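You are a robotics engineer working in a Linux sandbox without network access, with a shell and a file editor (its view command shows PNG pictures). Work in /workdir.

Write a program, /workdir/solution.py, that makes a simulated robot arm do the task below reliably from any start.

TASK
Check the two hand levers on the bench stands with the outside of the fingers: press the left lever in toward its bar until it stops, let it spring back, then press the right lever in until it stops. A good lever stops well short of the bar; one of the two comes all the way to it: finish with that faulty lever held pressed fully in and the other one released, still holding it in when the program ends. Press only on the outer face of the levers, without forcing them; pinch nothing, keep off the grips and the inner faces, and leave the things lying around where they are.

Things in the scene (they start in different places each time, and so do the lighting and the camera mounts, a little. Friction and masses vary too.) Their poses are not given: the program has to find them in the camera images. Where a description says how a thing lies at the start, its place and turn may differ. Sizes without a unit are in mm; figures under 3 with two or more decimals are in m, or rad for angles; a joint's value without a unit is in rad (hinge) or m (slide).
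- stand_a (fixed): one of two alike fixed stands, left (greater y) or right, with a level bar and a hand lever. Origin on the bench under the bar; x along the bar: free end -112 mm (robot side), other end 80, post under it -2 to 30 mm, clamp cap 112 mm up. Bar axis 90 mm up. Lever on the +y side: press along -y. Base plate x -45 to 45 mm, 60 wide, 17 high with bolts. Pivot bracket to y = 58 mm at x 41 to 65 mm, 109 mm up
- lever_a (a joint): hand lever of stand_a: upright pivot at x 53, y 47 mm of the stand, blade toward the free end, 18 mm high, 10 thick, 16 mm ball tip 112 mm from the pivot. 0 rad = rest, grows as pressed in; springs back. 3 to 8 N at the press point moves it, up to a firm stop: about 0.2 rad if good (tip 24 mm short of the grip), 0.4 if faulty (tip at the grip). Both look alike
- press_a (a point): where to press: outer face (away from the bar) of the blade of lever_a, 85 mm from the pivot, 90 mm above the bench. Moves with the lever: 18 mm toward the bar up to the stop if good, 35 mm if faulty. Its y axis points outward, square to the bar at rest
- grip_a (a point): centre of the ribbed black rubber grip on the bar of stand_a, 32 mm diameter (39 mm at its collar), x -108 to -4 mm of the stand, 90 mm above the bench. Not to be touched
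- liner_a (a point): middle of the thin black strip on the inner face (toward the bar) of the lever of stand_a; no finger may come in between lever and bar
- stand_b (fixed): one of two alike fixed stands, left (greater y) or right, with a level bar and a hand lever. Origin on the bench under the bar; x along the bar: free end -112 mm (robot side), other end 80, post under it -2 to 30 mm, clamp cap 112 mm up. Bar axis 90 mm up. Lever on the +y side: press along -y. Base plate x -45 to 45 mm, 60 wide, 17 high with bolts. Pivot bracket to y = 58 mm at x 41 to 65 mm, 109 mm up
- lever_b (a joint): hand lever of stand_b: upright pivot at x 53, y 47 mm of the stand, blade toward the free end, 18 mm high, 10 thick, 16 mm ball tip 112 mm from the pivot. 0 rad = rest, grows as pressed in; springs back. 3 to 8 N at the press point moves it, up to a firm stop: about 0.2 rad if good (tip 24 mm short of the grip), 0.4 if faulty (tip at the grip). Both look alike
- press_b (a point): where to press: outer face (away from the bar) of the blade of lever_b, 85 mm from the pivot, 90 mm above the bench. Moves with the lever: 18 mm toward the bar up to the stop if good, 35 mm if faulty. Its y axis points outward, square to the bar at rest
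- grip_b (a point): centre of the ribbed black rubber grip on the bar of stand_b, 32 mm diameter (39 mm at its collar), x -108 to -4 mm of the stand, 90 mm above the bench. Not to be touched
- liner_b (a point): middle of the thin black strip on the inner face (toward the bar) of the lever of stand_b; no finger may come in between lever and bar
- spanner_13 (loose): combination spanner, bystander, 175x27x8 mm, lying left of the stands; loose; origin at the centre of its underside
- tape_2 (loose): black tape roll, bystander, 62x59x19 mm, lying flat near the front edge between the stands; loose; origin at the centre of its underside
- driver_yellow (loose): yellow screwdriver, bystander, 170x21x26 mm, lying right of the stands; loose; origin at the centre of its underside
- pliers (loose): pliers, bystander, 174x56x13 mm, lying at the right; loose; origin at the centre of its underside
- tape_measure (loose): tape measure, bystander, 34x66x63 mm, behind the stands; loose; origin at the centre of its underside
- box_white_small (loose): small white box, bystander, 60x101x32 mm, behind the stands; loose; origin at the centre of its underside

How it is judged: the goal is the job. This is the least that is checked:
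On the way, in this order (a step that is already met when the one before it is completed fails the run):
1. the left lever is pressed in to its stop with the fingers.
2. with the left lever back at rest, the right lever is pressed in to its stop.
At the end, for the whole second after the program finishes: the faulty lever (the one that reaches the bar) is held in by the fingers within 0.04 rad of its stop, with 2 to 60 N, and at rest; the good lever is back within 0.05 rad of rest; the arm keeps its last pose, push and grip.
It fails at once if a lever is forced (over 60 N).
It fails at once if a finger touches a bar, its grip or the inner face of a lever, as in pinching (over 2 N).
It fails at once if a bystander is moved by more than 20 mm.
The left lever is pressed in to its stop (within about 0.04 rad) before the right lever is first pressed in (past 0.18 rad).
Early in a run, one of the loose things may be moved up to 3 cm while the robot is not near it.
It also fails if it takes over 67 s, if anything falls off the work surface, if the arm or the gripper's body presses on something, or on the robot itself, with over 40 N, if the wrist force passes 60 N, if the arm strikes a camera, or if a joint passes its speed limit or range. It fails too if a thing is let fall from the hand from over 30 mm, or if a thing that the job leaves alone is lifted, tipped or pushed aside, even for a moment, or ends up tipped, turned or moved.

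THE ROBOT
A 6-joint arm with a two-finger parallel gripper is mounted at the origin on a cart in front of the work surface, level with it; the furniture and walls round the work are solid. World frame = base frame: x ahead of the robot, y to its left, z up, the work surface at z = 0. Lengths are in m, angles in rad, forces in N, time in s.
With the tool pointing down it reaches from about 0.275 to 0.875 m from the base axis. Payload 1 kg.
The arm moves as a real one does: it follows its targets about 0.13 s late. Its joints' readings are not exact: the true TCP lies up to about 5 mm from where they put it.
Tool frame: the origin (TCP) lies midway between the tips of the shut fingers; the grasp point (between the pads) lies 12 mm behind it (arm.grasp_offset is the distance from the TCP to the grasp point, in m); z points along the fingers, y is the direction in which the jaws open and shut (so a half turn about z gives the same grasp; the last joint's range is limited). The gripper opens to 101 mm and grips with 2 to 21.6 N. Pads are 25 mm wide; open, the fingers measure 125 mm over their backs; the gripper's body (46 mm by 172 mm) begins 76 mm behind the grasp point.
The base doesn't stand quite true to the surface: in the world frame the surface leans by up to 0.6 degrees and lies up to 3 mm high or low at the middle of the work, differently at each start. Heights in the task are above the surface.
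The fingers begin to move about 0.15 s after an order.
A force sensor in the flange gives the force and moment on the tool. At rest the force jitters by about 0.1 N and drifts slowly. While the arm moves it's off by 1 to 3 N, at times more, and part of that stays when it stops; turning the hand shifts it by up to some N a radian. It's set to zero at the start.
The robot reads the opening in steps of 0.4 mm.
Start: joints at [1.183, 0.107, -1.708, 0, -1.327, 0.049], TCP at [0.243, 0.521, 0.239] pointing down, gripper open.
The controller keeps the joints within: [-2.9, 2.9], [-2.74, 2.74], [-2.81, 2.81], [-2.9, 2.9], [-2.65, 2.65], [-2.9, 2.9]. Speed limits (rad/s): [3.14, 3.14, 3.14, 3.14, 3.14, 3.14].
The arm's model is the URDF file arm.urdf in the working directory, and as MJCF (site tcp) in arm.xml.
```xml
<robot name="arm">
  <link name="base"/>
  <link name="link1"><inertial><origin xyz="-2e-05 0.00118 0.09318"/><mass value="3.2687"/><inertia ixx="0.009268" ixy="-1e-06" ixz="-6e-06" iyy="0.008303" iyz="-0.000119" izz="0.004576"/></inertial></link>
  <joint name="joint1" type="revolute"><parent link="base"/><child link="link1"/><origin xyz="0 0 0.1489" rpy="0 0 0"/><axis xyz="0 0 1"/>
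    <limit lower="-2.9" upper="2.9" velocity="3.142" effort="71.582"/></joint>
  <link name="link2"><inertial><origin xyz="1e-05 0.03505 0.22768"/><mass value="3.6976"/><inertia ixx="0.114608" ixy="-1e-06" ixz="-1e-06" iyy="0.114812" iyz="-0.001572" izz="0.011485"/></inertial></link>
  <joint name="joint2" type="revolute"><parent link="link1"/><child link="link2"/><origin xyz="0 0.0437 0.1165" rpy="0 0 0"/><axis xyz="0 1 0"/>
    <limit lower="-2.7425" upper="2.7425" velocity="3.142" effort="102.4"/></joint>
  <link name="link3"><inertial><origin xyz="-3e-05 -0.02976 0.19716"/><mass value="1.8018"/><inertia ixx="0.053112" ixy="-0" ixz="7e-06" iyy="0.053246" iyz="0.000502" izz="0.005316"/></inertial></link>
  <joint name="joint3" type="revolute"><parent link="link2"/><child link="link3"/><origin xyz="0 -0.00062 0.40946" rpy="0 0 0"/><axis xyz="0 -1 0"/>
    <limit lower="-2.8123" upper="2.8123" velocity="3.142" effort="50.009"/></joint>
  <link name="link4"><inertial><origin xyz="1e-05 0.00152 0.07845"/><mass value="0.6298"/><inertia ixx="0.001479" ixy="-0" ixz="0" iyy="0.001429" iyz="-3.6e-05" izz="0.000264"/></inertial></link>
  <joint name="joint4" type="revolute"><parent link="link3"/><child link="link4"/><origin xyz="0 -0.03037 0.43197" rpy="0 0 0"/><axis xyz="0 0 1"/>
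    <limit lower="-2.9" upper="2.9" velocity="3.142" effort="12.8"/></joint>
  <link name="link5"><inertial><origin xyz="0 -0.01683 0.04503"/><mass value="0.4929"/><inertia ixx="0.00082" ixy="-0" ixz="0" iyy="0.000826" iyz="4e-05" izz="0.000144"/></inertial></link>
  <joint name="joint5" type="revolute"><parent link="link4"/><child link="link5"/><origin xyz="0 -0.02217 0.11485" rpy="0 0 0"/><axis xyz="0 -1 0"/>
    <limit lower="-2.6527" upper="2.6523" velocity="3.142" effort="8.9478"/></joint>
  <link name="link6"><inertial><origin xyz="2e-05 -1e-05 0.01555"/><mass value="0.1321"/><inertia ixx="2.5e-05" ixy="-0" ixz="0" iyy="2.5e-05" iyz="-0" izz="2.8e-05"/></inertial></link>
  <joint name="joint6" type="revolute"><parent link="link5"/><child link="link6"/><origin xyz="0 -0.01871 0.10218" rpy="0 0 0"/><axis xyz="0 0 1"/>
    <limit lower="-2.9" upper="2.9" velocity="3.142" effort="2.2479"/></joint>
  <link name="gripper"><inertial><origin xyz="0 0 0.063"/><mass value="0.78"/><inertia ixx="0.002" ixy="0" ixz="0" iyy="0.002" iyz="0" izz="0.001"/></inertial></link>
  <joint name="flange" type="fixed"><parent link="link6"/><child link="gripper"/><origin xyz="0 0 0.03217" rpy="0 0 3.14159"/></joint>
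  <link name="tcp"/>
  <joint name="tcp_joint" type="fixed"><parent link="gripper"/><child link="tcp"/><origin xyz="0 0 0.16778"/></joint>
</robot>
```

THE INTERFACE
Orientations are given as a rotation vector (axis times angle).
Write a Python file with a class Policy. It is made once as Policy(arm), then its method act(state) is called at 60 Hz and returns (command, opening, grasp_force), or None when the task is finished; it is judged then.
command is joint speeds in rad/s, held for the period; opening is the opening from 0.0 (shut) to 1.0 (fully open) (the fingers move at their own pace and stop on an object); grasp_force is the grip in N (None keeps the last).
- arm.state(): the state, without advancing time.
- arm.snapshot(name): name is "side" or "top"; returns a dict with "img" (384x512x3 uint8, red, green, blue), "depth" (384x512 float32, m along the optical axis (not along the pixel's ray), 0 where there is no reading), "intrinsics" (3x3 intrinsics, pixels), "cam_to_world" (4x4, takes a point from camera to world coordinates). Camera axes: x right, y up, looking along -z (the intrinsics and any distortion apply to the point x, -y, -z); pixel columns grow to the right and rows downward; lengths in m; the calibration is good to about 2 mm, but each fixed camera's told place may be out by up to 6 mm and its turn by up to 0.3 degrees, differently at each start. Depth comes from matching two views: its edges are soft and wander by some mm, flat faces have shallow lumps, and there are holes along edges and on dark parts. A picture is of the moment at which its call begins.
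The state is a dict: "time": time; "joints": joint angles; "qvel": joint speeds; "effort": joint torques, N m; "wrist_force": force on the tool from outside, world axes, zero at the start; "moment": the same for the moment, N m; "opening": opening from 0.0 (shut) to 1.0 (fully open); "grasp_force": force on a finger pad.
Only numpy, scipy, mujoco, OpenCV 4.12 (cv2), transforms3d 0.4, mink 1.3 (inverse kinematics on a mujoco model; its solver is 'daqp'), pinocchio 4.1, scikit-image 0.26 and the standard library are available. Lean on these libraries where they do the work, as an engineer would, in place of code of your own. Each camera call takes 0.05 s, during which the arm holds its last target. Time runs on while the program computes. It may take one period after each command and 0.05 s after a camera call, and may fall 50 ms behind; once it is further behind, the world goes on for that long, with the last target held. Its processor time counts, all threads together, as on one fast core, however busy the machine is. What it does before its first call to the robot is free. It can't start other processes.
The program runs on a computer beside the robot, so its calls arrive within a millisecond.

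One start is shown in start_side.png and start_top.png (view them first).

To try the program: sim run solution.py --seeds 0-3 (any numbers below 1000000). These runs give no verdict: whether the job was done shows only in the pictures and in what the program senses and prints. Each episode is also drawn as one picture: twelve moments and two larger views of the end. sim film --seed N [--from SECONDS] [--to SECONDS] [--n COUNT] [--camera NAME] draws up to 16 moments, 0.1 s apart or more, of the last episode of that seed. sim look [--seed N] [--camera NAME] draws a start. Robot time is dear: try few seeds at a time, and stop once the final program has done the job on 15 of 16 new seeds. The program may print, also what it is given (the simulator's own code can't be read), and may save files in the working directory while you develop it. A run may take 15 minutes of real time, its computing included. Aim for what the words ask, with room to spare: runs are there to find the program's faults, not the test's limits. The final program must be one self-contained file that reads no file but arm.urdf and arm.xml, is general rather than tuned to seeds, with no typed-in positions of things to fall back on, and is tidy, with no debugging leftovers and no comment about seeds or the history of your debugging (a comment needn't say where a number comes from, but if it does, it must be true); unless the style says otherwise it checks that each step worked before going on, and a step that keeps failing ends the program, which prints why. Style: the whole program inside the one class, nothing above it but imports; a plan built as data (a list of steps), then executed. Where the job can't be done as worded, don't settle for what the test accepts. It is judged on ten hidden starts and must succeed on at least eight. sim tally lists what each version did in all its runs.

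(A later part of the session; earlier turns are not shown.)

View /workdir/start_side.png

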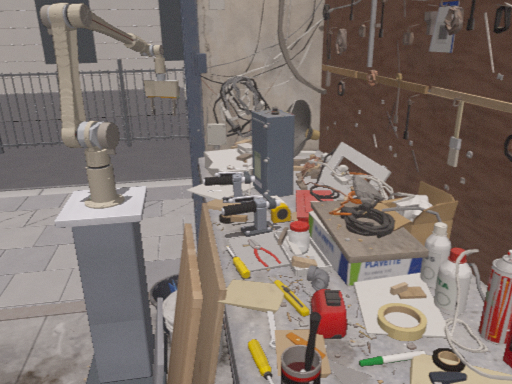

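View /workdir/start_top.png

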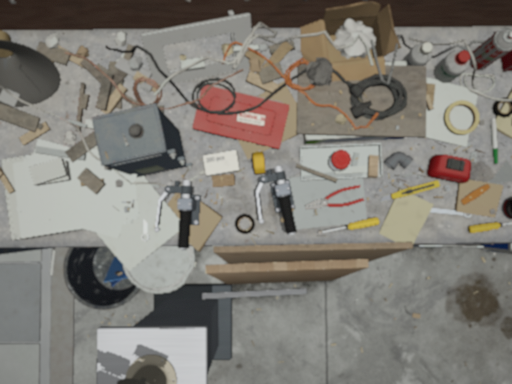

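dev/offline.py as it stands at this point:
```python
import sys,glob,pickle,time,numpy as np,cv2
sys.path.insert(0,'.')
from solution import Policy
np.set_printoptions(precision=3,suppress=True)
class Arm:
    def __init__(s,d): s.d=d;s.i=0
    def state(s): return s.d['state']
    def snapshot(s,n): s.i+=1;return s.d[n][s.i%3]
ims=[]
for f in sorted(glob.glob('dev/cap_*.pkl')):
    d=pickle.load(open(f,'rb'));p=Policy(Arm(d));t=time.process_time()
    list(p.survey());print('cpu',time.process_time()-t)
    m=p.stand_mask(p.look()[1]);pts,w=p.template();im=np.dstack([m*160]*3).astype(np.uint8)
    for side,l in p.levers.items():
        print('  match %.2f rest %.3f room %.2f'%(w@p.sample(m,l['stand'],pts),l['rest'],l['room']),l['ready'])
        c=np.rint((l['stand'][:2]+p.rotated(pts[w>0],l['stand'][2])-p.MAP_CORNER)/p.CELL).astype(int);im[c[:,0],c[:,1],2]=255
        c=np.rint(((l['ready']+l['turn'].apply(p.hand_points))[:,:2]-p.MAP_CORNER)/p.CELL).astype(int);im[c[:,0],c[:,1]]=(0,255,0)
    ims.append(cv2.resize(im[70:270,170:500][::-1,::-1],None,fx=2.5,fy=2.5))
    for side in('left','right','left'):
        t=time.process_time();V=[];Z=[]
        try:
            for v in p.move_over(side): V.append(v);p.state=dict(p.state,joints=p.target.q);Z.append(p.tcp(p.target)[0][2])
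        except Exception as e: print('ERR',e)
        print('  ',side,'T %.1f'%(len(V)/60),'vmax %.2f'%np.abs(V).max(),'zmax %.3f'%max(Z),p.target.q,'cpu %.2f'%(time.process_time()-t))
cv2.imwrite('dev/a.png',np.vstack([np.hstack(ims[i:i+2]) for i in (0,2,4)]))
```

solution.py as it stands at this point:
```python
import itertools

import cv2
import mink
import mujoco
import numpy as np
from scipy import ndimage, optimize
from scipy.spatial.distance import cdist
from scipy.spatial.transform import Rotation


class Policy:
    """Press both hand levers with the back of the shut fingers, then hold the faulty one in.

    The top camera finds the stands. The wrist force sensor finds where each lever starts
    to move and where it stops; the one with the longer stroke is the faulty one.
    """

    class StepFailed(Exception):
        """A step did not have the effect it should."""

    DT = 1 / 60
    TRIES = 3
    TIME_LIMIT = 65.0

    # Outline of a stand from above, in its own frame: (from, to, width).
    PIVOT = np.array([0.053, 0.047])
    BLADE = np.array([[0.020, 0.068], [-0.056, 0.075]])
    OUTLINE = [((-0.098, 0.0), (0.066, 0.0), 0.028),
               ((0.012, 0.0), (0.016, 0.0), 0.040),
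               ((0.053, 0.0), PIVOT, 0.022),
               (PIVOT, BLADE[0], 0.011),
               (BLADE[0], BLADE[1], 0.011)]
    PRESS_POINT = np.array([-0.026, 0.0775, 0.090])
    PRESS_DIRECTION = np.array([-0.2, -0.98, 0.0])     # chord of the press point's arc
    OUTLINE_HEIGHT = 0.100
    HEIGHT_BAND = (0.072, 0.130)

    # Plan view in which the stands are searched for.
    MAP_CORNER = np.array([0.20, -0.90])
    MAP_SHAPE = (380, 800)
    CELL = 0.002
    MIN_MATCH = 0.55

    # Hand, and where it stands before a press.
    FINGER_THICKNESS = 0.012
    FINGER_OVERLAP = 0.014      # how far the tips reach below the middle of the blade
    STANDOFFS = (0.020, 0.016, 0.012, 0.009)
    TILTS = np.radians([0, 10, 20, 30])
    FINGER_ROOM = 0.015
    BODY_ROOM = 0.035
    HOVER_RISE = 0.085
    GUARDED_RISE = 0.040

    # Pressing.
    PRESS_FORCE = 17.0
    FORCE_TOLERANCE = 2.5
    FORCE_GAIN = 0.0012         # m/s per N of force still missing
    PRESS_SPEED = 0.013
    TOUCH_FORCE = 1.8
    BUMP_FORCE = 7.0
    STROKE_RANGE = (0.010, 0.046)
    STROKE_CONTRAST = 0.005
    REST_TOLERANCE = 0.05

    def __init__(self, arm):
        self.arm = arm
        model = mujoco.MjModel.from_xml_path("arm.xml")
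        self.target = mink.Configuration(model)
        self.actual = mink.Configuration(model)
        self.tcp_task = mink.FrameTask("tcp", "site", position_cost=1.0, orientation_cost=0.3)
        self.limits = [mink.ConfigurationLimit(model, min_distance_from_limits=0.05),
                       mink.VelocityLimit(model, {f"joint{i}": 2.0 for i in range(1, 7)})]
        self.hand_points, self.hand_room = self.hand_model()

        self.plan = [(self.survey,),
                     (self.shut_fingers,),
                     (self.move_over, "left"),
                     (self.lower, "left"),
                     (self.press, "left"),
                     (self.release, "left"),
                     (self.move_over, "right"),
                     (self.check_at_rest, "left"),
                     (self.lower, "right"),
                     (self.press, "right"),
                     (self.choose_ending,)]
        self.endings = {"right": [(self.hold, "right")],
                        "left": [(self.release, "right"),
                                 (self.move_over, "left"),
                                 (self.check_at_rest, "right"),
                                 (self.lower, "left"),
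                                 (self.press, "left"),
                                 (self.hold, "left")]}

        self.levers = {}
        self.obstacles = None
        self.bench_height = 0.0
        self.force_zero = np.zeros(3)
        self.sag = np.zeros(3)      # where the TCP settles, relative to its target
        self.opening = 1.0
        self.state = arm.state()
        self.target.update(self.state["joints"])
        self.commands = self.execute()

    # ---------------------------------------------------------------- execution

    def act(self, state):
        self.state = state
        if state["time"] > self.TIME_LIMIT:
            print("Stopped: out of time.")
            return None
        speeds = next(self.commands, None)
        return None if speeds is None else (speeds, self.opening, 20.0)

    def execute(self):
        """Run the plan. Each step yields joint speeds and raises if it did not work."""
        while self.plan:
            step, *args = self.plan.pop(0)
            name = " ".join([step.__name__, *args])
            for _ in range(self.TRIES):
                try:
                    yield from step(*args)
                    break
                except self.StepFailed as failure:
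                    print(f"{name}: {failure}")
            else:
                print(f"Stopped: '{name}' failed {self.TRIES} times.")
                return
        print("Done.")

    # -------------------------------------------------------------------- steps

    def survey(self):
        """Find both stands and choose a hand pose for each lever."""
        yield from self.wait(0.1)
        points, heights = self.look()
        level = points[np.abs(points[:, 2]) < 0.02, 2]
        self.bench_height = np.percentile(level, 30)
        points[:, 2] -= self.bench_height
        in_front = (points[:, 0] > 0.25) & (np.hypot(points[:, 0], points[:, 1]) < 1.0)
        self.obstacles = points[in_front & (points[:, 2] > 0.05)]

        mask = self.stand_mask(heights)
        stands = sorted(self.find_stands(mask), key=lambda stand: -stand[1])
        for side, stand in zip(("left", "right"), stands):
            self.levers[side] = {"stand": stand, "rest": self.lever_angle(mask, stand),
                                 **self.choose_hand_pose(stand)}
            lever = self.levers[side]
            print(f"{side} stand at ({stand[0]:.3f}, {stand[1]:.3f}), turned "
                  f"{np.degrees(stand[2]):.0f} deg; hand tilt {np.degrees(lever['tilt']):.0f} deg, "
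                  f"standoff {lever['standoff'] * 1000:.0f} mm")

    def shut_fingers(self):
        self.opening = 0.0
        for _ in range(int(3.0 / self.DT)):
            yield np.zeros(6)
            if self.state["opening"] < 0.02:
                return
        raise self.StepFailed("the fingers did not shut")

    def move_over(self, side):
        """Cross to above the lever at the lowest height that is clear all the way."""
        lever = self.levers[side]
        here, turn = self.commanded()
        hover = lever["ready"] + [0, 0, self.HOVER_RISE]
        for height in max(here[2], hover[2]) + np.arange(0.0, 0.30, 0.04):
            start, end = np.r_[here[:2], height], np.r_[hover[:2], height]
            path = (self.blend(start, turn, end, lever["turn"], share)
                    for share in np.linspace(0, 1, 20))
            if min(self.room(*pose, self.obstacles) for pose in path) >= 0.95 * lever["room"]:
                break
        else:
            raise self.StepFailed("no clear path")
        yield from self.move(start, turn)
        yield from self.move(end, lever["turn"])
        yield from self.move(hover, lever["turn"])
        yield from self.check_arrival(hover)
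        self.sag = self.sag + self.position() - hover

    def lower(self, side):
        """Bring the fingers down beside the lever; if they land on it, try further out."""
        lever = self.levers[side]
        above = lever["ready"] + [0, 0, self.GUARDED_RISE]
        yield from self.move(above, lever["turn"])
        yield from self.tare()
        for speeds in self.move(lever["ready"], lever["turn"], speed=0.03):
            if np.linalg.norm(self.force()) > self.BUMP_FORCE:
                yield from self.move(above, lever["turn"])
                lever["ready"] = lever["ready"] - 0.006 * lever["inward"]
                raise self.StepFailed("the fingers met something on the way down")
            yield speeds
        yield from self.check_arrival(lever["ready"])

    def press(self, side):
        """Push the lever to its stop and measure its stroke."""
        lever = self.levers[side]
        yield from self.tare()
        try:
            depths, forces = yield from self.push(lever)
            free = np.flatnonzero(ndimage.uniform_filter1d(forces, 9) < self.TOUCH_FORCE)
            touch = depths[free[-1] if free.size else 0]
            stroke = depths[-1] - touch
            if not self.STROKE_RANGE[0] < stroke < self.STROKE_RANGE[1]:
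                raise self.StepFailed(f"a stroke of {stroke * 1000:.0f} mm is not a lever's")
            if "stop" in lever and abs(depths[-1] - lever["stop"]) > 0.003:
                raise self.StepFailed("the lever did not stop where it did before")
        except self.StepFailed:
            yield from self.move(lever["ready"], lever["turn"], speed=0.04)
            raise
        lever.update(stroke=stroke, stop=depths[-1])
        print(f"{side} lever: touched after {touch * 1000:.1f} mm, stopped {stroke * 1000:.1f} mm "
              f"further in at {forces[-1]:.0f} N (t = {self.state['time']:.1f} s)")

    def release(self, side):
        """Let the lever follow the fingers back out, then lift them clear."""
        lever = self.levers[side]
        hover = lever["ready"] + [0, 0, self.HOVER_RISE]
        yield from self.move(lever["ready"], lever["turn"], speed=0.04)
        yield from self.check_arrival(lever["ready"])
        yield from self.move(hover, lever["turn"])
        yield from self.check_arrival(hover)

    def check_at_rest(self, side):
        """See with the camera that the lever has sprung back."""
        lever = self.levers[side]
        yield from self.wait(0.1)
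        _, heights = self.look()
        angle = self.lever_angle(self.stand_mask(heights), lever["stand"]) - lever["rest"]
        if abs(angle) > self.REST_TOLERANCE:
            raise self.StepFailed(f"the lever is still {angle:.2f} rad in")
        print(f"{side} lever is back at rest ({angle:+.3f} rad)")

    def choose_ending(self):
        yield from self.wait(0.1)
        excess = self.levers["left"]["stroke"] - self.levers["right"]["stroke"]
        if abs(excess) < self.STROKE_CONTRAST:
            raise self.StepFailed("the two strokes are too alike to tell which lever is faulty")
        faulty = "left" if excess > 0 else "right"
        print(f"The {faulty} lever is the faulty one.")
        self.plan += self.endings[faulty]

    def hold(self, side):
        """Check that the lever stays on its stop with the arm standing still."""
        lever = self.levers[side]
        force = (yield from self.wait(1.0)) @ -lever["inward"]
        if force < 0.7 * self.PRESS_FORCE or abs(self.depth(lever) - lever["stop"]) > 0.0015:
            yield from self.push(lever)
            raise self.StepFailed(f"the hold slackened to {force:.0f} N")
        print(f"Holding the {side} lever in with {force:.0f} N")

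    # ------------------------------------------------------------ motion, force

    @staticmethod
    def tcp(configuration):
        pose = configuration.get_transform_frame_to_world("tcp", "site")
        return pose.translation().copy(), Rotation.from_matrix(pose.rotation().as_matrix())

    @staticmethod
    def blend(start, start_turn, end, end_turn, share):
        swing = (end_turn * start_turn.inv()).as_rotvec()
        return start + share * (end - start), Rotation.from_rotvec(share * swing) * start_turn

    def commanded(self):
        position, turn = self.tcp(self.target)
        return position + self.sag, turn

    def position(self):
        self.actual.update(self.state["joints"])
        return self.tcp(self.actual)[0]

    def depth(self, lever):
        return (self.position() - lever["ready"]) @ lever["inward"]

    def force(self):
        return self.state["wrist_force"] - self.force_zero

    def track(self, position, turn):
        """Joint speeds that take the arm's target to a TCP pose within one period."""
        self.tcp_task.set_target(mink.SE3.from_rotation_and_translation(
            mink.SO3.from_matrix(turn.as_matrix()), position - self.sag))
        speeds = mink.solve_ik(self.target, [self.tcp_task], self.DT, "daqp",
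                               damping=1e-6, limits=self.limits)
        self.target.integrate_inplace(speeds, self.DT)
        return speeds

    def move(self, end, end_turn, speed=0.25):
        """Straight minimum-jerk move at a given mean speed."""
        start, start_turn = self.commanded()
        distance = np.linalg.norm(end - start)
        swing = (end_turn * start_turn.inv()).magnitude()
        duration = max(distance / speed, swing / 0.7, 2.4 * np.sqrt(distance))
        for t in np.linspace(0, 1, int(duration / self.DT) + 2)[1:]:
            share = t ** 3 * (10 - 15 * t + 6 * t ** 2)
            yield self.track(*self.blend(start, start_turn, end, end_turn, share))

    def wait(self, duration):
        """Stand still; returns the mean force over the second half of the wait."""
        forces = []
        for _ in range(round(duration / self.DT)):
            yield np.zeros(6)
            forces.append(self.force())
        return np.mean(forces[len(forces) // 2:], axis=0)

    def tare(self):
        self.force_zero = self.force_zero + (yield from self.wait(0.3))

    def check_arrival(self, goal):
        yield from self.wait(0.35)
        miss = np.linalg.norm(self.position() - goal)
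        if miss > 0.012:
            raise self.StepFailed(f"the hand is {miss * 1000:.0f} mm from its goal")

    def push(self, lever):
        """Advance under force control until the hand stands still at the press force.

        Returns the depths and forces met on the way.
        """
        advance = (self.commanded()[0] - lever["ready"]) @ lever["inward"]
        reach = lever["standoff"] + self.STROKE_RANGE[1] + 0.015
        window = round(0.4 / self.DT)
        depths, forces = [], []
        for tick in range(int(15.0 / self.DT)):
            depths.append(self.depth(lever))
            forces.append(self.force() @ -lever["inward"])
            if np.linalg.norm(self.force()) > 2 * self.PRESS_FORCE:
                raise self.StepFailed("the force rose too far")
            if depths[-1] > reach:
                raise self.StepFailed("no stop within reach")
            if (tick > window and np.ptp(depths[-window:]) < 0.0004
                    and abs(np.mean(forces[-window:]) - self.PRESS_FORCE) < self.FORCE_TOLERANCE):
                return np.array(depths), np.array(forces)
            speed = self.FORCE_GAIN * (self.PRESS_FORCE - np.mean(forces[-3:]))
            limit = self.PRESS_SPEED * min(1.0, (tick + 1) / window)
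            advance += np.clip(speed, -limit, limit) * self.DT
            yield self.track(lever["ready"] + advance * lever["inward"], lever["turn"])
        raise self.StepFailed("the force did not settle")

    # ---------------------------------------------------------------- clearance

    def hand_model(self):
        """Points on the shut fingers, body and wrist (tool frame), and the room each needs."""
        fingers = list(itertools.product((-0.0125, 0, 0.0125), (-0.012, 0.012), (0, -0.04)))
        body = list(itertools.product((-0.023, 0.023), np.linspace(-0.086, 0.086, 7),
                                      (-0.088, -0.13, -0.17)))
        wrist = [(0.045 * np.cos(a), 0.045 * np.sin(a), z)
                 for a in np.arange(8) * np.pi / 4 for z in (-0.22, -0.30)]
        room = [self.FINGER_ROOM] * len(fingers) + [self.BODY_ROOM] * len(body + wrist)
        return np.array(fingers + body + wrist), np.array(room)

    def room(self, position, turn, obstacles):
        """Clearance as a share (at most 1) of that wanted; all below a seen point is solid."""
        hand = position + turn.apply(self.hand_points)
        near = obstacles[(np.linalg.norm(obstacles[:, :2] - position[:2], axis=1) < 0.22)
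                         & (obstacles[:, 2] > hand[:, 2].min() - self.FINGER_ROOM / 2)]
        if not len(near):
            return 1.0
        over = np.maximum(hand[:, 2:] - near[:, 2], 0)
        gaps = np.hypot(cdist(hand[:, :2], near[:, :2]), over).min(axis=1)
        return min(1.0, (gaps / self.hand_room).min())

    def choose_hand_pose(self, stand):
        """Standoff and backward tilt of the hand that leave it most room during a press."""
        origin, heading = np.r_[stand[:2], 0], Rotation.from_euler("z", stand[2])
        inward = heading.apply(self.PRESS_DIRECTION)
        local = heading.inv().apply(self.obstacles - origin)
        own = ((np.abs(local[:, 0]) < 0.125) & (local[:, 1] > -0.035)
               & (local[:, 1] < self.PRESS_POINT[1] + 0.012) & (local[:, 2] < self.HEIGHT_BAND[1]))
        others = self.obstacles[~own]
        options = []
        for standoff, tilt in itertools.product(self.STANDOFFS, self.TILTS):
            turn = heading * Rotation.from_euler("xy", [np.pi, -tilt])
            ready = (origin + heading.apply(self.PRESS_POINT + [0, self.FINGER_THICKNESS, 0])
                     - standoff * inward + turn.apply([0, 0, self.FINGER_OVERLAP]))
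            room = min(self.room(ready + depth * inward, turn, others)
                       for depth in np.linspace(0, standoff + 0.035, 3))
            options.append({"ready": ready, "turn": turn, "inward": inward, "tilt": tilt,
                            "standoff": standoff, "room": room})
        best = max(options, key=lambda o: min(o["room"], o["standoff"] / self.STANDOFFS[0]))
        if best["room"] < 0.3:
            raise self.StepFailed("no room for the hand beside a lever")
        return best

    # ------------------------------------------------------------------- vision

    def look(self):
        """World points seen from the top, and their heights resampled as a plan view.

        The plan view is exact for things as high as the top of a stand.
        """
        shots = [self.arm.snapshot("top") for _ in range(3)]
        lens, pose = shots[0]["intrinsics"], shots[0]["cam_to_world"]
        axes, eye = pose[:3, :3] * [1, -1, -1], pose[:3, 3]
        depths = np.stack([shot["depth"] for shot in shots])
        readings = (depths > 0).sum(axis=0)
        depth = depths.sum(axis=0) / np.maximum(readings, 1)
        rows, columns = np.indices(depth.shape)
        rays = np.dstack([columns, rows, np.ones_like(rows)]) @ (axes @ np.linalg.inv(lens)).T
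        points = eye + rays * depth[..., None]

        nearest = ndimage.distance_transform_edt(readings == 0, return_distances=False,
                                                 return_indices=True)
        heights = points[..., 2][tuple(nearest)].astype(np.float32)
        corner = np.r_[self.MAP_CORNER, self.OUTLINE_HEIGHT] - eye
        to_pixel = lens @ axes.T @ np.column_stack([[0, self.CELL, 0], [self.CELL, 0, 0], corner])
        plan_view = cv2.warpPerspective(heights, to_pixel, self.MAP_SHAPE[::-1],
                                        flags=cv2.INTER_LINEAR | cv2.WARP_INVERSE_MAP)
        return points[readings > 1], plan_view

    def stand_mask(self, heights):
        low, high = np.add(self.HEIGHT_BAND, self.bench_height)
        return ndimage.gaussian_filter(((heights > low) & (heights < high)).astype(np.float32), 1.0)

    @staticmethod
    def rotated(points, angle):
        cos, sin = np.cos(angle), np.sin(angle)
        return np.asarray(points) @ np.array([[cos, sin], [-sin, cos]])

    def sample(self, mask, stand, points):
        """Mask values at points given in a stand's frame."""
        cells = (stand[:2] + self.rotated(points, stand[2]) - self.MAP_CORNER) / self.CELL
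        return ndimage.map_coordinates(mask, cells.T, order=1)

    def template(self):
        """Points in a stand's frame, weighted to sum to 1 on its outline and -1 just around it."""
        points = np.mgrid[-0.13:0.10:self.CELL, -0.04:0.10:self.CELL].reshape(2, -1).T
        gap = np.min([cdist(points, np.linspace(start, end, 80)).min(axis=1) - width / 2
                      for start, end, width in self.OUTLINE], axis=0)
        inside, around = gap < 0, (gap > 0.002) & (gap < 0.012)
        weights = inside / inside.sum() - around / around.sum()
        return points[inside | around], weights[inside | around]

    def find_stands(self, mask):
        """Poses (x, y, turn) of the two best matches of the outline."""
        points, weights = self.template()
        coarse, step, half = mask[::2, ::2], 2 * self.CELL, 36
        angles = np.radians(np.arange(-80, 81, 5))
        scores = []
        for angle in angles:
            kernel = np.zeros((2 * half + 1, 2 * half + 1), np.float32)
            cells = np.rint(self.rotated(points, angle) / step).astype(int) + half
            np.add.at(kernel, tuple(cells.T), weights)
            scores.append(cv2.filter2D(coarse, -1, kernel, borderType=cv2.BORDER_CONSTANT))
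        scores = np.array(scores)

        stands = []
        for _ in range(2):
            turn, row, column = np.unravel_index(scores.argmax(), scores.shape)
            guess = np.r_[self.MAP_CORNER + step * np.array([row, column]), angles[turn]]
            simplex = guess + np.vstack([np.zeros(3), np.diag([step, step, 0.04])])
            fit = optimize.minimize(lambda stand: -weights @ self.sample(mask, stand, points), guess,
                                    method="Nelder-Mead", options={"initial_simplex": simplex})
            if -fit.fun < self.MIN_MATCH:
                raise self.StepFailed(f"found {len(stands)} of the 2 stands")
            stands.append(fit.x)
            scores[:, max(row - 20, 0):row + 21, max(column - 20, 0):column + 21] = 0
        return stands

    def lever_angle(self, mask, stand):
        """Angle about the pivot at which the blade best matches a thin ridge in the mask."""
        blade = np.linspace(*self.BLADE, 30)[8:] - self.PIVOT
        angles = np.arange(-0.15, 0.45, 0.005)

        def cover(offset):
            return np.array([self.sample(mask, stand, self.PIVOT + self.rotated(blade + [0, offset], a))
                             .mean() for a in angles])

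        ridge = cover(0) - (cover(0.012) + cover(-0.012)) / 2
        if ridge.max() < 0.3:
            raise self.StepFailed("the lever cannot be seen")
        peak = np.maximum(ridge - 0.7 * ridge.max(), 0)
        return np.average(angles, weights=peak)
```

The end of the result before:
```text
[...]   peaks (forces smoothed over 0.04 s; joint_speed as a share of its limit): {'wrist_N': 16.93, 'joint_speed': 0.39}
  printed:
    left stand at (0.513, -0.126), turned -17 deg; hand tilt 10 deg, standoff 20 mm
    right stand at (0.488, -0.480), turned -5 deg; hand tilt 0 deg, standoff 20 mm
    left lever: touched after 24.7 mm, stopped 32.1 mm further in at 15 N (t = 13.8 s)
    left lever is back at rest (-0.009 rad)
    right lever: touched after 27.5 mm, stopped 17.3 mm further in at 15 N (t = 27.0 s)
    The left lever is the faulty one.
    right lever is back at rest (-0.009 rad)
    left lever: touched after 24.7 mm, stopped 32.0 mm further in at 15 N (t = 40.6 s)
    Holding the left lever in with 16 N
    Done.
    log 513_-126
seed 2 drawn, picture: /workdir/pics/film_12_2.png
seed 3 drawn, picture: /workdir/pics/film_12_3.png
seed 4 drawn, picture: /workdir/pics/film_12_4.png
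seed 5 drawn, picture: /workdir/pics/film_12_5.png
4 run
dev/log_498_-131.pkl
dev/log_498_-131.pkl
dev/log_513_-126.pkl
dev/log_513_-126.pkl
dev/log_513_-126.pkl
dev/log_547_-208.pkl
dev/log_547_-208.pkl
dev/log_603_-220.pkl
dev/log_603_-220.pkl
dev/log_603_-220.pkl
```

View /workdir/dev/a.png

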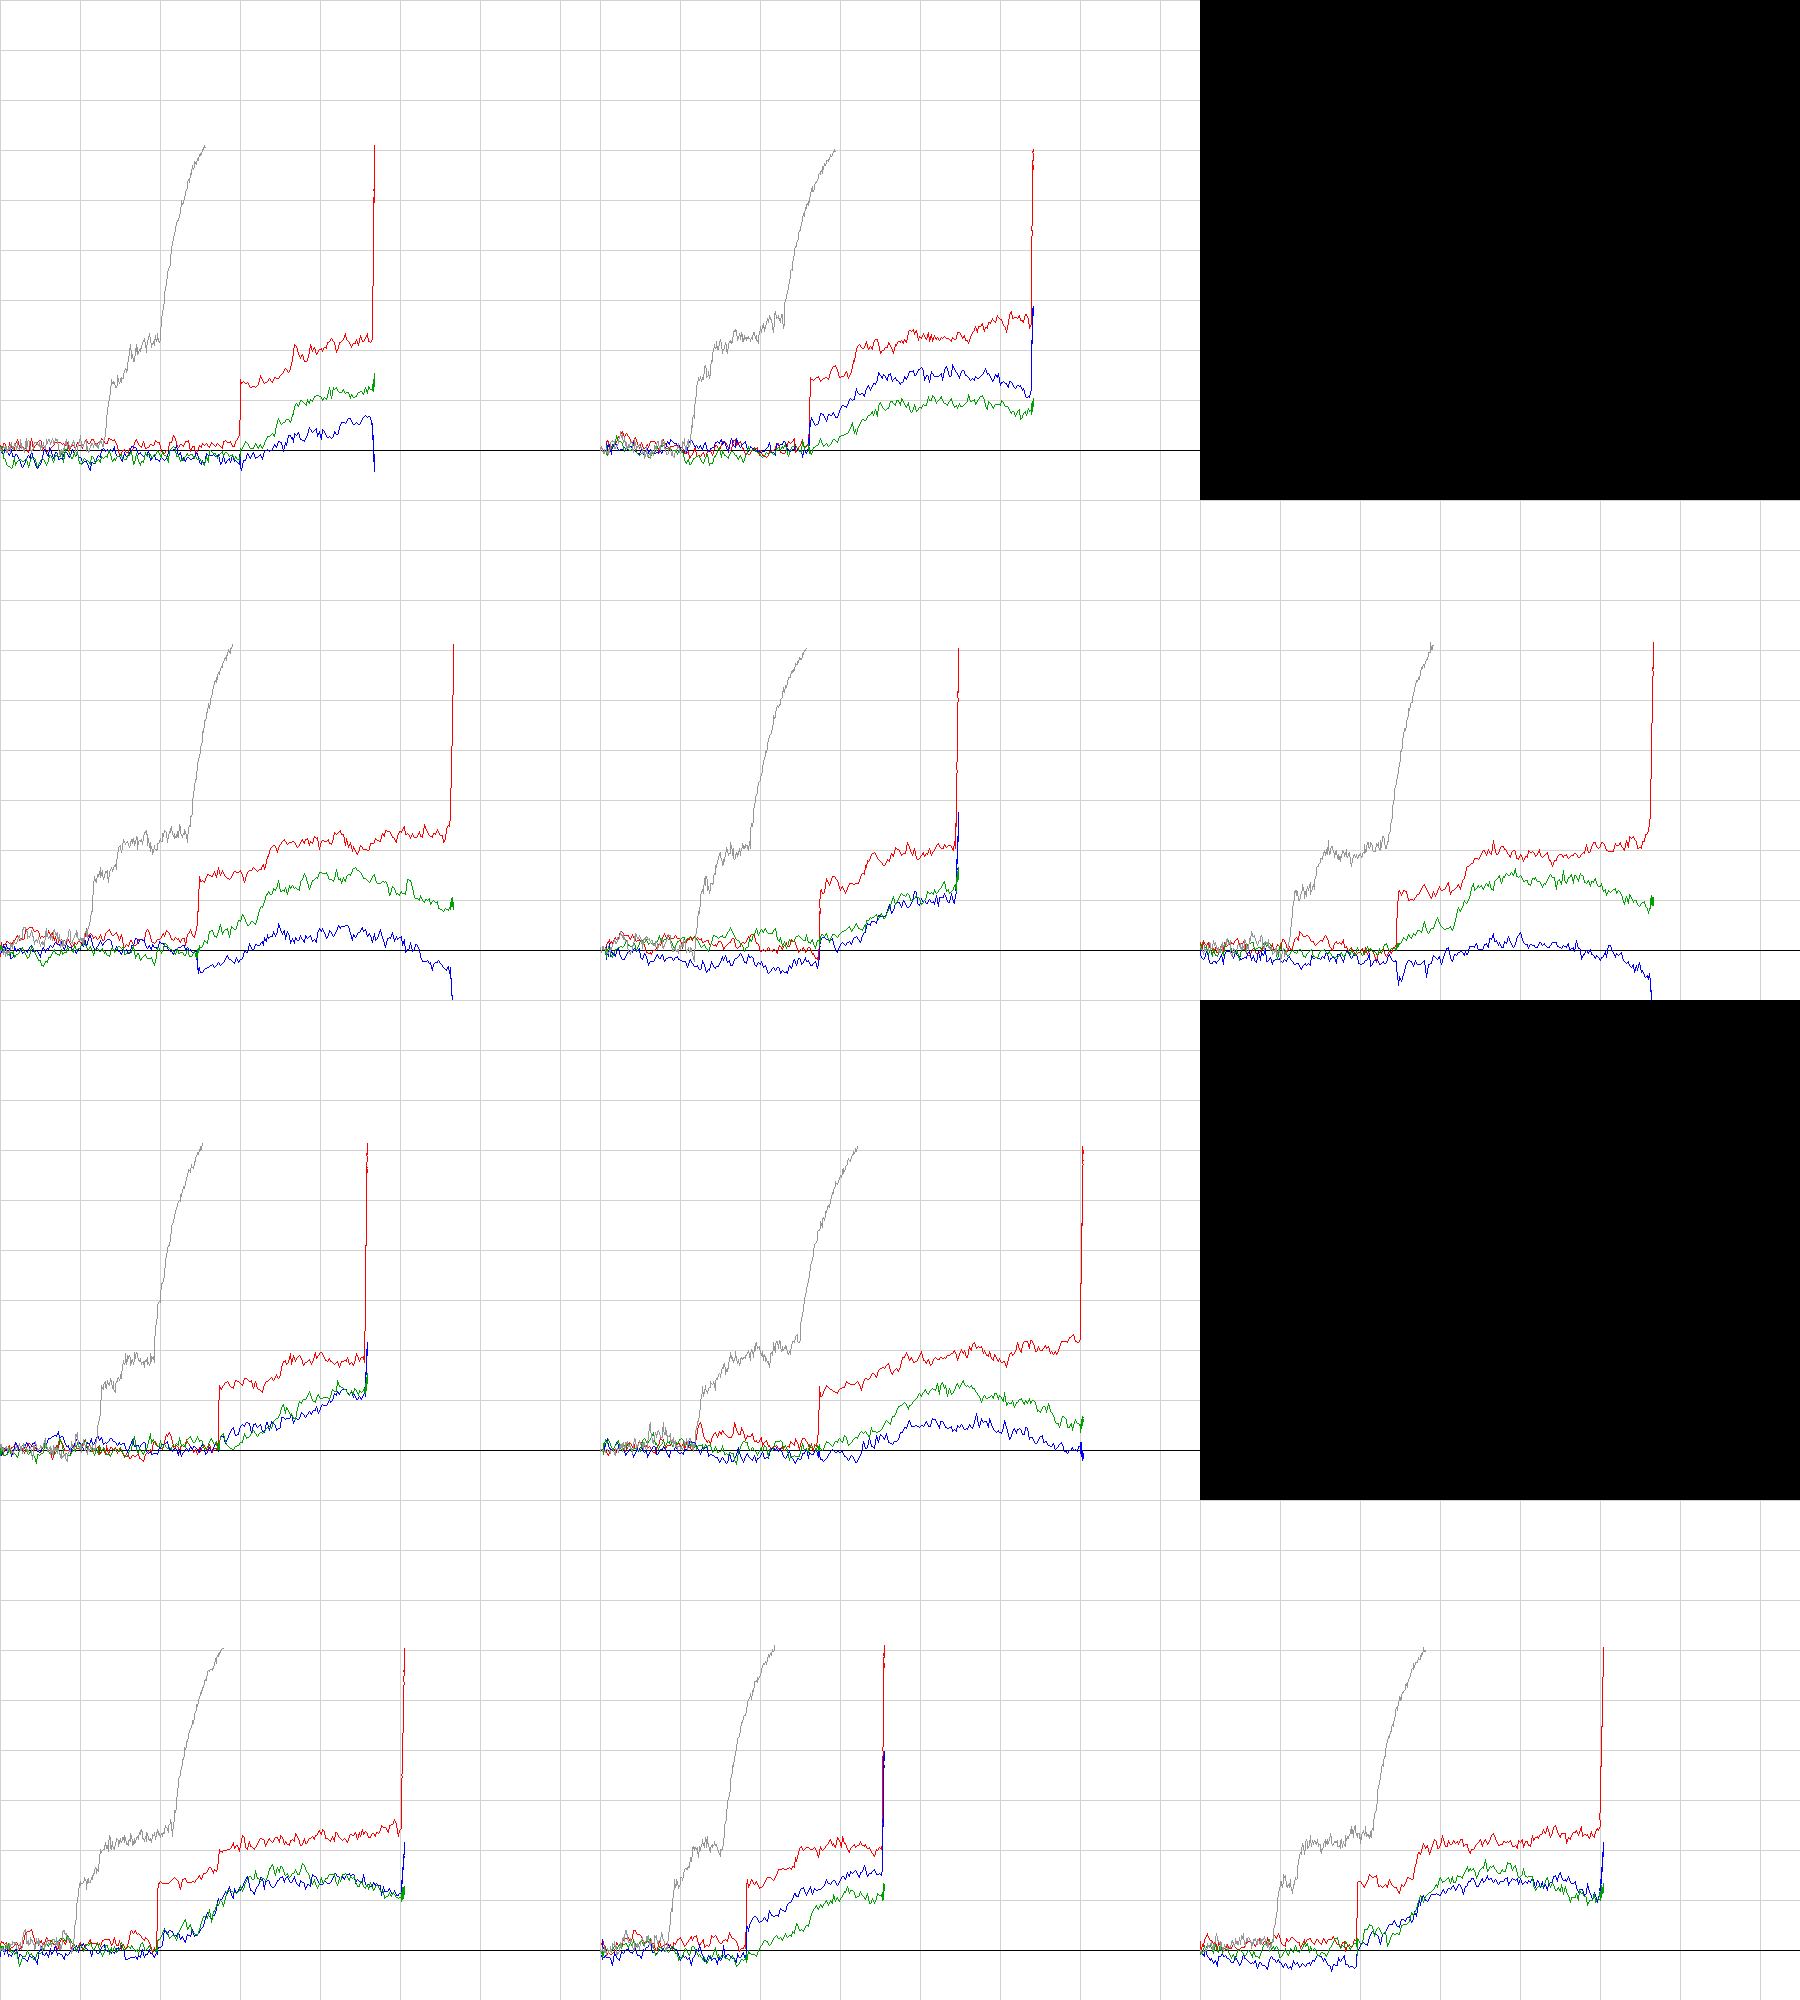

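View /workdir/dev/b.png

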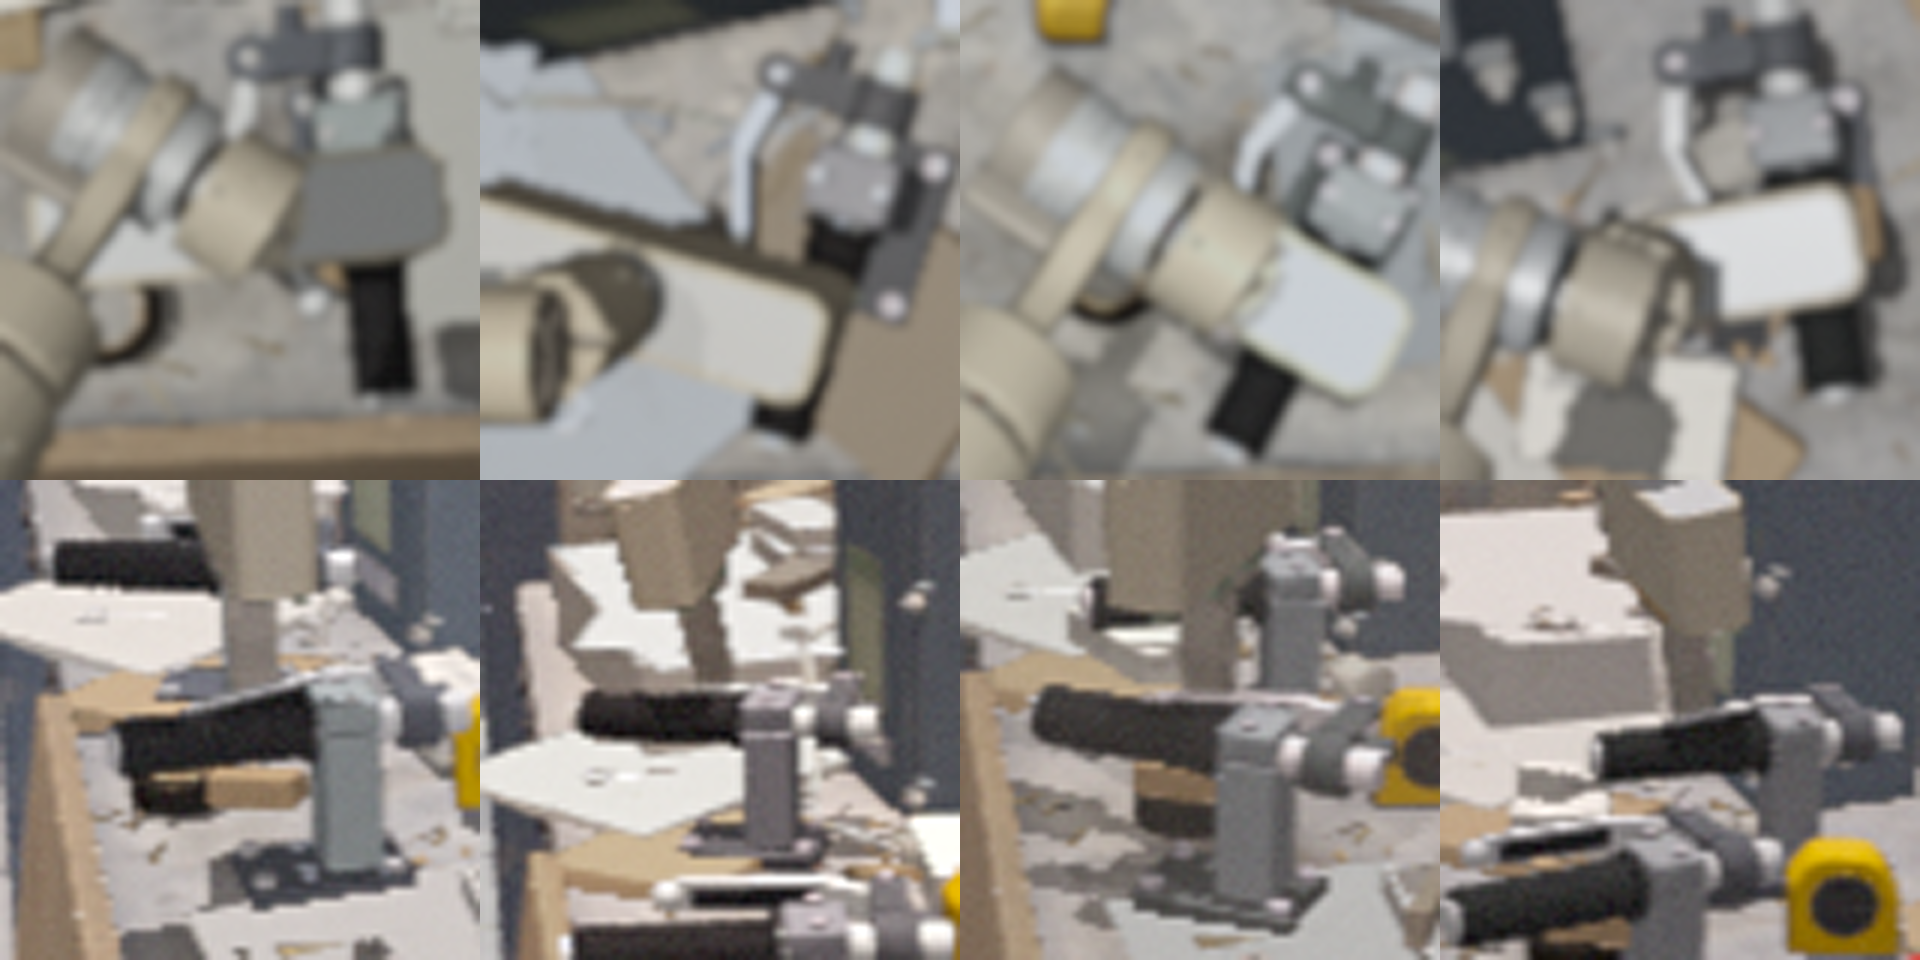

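```bash
cd /workdir; python3 - <<'E'
s=open('solution.py').read()
def r(a,b):
    global s
    assert s.count(a)==1,a
    s=s.replace(a,b)
r("""                     (self.move_over, "right"),
                     (self.check_at_rest, "left"),
""","""                     (self.draw_back, "left"),
                     (self.check_at_rest, "left"),
                     (self.move_over, "right"),
""")
r("""                                 (self.move_over, "left"),
                                 (self.check_at_rest, "right"),
""","""                                 (self.draw_back, "right"),
                                 (self.check_at_rest, "right"),
                                 (self.move_over, "left"),
""")
a=s.index("    def move_over");b=s.index("    def lower")
s=s[:a]+'''    def move_over(self, side):
        lever = self.levers[side]
        hover = lever["ready"] + [0, 0, self.HOVER_RISE]
        yield from self.cross(hover, lever["turn"], lever["room"])
        self.sag = self.sag + self.position() - hover

'''+s[b:]
r("""    def check_at_rest(self, side):""",'''    def draw_back(self, side):
        """Bring the hand toward the base, out of the camera's view of the levers."""
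        lever = self.levers[side]
        x, y, z = lever["ready"]
        scale = self.VIEW_RADIUS / np.hypot(x, y)
        upright = Rotation.from_euler("xz", [np.pi, lever["stand"][2]])
        yield from self.cross(np.array([scale * x, scale * y, z + self.HOVER_RISE]), upright,
                              lever["room"])

    def check_at_rest(self, side):''')
r("""    def wait(self, duration):""",'''    def cross(self, goal, goal_turn, room):
        """Travel to a pose at the lowest height that leaves the given room all the way."""
        here, turn = self.commanded()
        for height in max(here[2], goal[2]) + np.arange(0.0, 0.30, 0.04):
            start, end = np.r_[here[:2], height], np.r_[goal[:2], height]
            path = (self.blend(start, turn, end, goal_turn, t) for t in np.linspace(0, 1, 20))
            if min(self.room(*pose, self.obstacles) for pose in path) >= 0.9 * room:
                break
        else:
            raise self.StepFailed("no clear path")
        yield from self.move(start, turn)
        yield from self.move(end, goal_turn)
        yield from self.move(goal, goal_turn)
        yield from self.check_arrival(goal)

    def wait(self, duration):''')
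r("    GUARDED_RISE = 0.040\n","    GUARDED_RISE = 0.040\n    VIEW_RADIUS = 0.33          # with the hand this near the base, the arm hides no lever\n")
r("speed=0.03)","speed=0.022)")
r("TOUCH_FORCE = 1.8","TOUCH_FORCE = 2.2")
r("(0.010, 0.046)","(0.008, 0.046)")
r("""abs(depths[-1] - lever["stop"]) > 0.003""","""self.distance_from_stop(lever) > 0.003""")
r("stop=depths[-1])","stop=self.position())")
r("""abs(self.depth(lever) - lever["stop"]) > 0.0015""","""self.distance_from_stop(lever) > 0.0015""")
r("""    def force(self):""","""    def distance_from_stop(self, lever):
        return abs((self.position() - lever["stop"]) @ lever["inward"])

    def force(self):""")
r("""    def choose_ending(self):
""","""    def choose_ending(self):
        \"\"\"Extend the plan so that it ends on the lever with the longer stroke.\"\"\"
""")
open('solution.py','w').write(s)
E
sed -i "s/for side in('left','right','left'):/for fn,side in((p.move_over,'left'),(p.draw_back,'left'),(p.move_over,'right'),(p.draw_back,'right'),(p.move_over,'left')):/; s/p.move_over(side): /fn(side): /" dev/offline.py; python3 dev/offline.py | grep -E 'ERR|T '; awk 'length>100' solution.py
```

```text
   left T 3.4 vmax 1.04 zmax 0.238 [ 0.023 -0.016 -1.985  0.    -1.173  0.023] cpu 0.06
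   left T 1.4 vmax 0.89 zmax 0.161 [ 0.052 -0.491 -2.365  0.    -1.267  0.052] cpu 0.05
   right T 1.7 vmax 1.06 zmax 0.161 [-0.447  0.07  -1.896 -0.    -1.175 -0.655] cpu 0.03
   right T 1.5 vmax 0.95 zmax 0.161 [-0.414 -0.491 -2.365  0.    -1.267 -0.623] cpu 0.03
   left T 1.6 vmax 1.01 zmax 0.161 [ 0.023 -0.016 -1.985  0.    -1.173  0.023] cpu 0.04
   left T 3.8 vmax 1.06 zmax 0.233 [-0.136 -0.073 -2.073  0.008 -0.792 -0.021] cpu 0.07
   left T 1.6 vmax 0.75 zmax 0.162 [-0.097 -0.492 -2.364  0.    -1.269  0.022] cpu 0.06
   right T 1.7 vmax 1.68 zmax 0.162 [-0.552  0.03  -1.938  0.    -1.174 -1.068] cpu 0.03
   right T 1.4 vmax 0.92 zmax 0.161 [-0.521 -0.491 -2.365  0.    -1.267 -1.037] cpu 0.03
   left T 1.8 vmax 1.39 zmax 0.162 [-0.136 -0.073 -2.073  0.008 -0.792 -0.021] cpu 0.05
   left T 3.9 vmax 1.07 zmax 0.238 [-0.183  0.064 -1.906  0.07  -1.008 -0.379] cpu 0.07
   left T 1.6 vmax 0.86 zmax 0.161 [-0.115 -0.491 -2.365  0.    -1.268 -0.279] cpu 0.06
   right T 1.7 vmax 0.99 zmax 0.161 [-0.6    0.109 -1.854  0.    -1.178 -0.948] cpu 0.03
   right T 1.5 vmax 0.98 zmax 0.161 [-0.566 -0.491 -2.365  0.    -1.267 -0.914] cpu 0.03
   left T 1.8 vmax 0.78 zmax 0.161 [-0.183  0.064 -1.906  0.07  -1.008 -0.379] cpu 0.05
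   left T 3.4 vmax 1.03 zmax 0.233 [ 0.016  0.001 -1.967  0.    -1.173  0.28 ] cpu 0.06
   left T 1.4 vmax 0.90 zmax 0.161 [ 0.046 -0.491 -2.365  0.    -1.267  0.309] cpu 0.05
   right T 1.8 vmax 1.20 zmax 0.161 [-0.488  0.147 -1.813 -0.    -1.182 -0.552] cpu 0.03
   right T 1.6 vmax 1.00 zmax 0.161 [-0.452 -0.491 -2.365  0.    -1.267 -0.516] cpu 0.03
   left T 1.6 vmax 1.21 zmax 0.161 [ 0.016  0.001 -1.967  0.    -1.173  0.28 ] cpu 0.04
   left T 3.8 vmax 1.07 zmax 0.233 [-0.142  0.047 -1.92   0.    -1.174 -0.24 ] cpu 0.06
   left T 1.4 vmax 0.94 zmax 0.161 [-0.11  -0.491 -2.365  0.    -1.267 -0.208] cpu 0.05
   right T 1.8 vmax 1.02 zmax 0.161 [-0.505  0.279 -1.658  0.    -1.204  0.045] cpu 0.04
   right T 1.7 vmax 1.08 zmax 0.161 [-0.464 -0.491 -2.365  0.    -1.267  0.086] cpu 0.03
   left T 1.6 vmax 0.85 zmax 0.161 [-0.142  0.047 -1.92  -0.    -1.174 -0.24 ] cpu 0.05
   left T 3.5 vmax 0.95 zmax 0.238 [ 0.098 -0.169 -2.174 -0.186 -0.822  0.511] cpu 0.05
   left T 1.5 vmax 0.77 zmax 0.162 [ 0.054 -0.492 -2.364 -0.    -1.269  0.363] cpu 0.05
   right T 2.0 vmax 1.10 zmax 0.162 [-0.612  0.232 -1.715  0.    -1.195 -0.514] cpu 0.03
   right T 1.6 vmax 1.05 zmax 0.161 [-0.573 -0.491 -2.365  0.    -1.267 -0.475] cpu 0.02
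   left T 1.8 vmax 1.33 zmax 0.162 [ 0.098 -0.169 -2.174 -0.186 -0.822  0.511] cpu 0.04
            fit = optimize.minimize(lambda stand: -weights @ self.sample(mask, stand, points), guess,
            return np.array([self.sample(mask, stand, self.PIVOT + self.rotated(blade + [0, offset], a))
```

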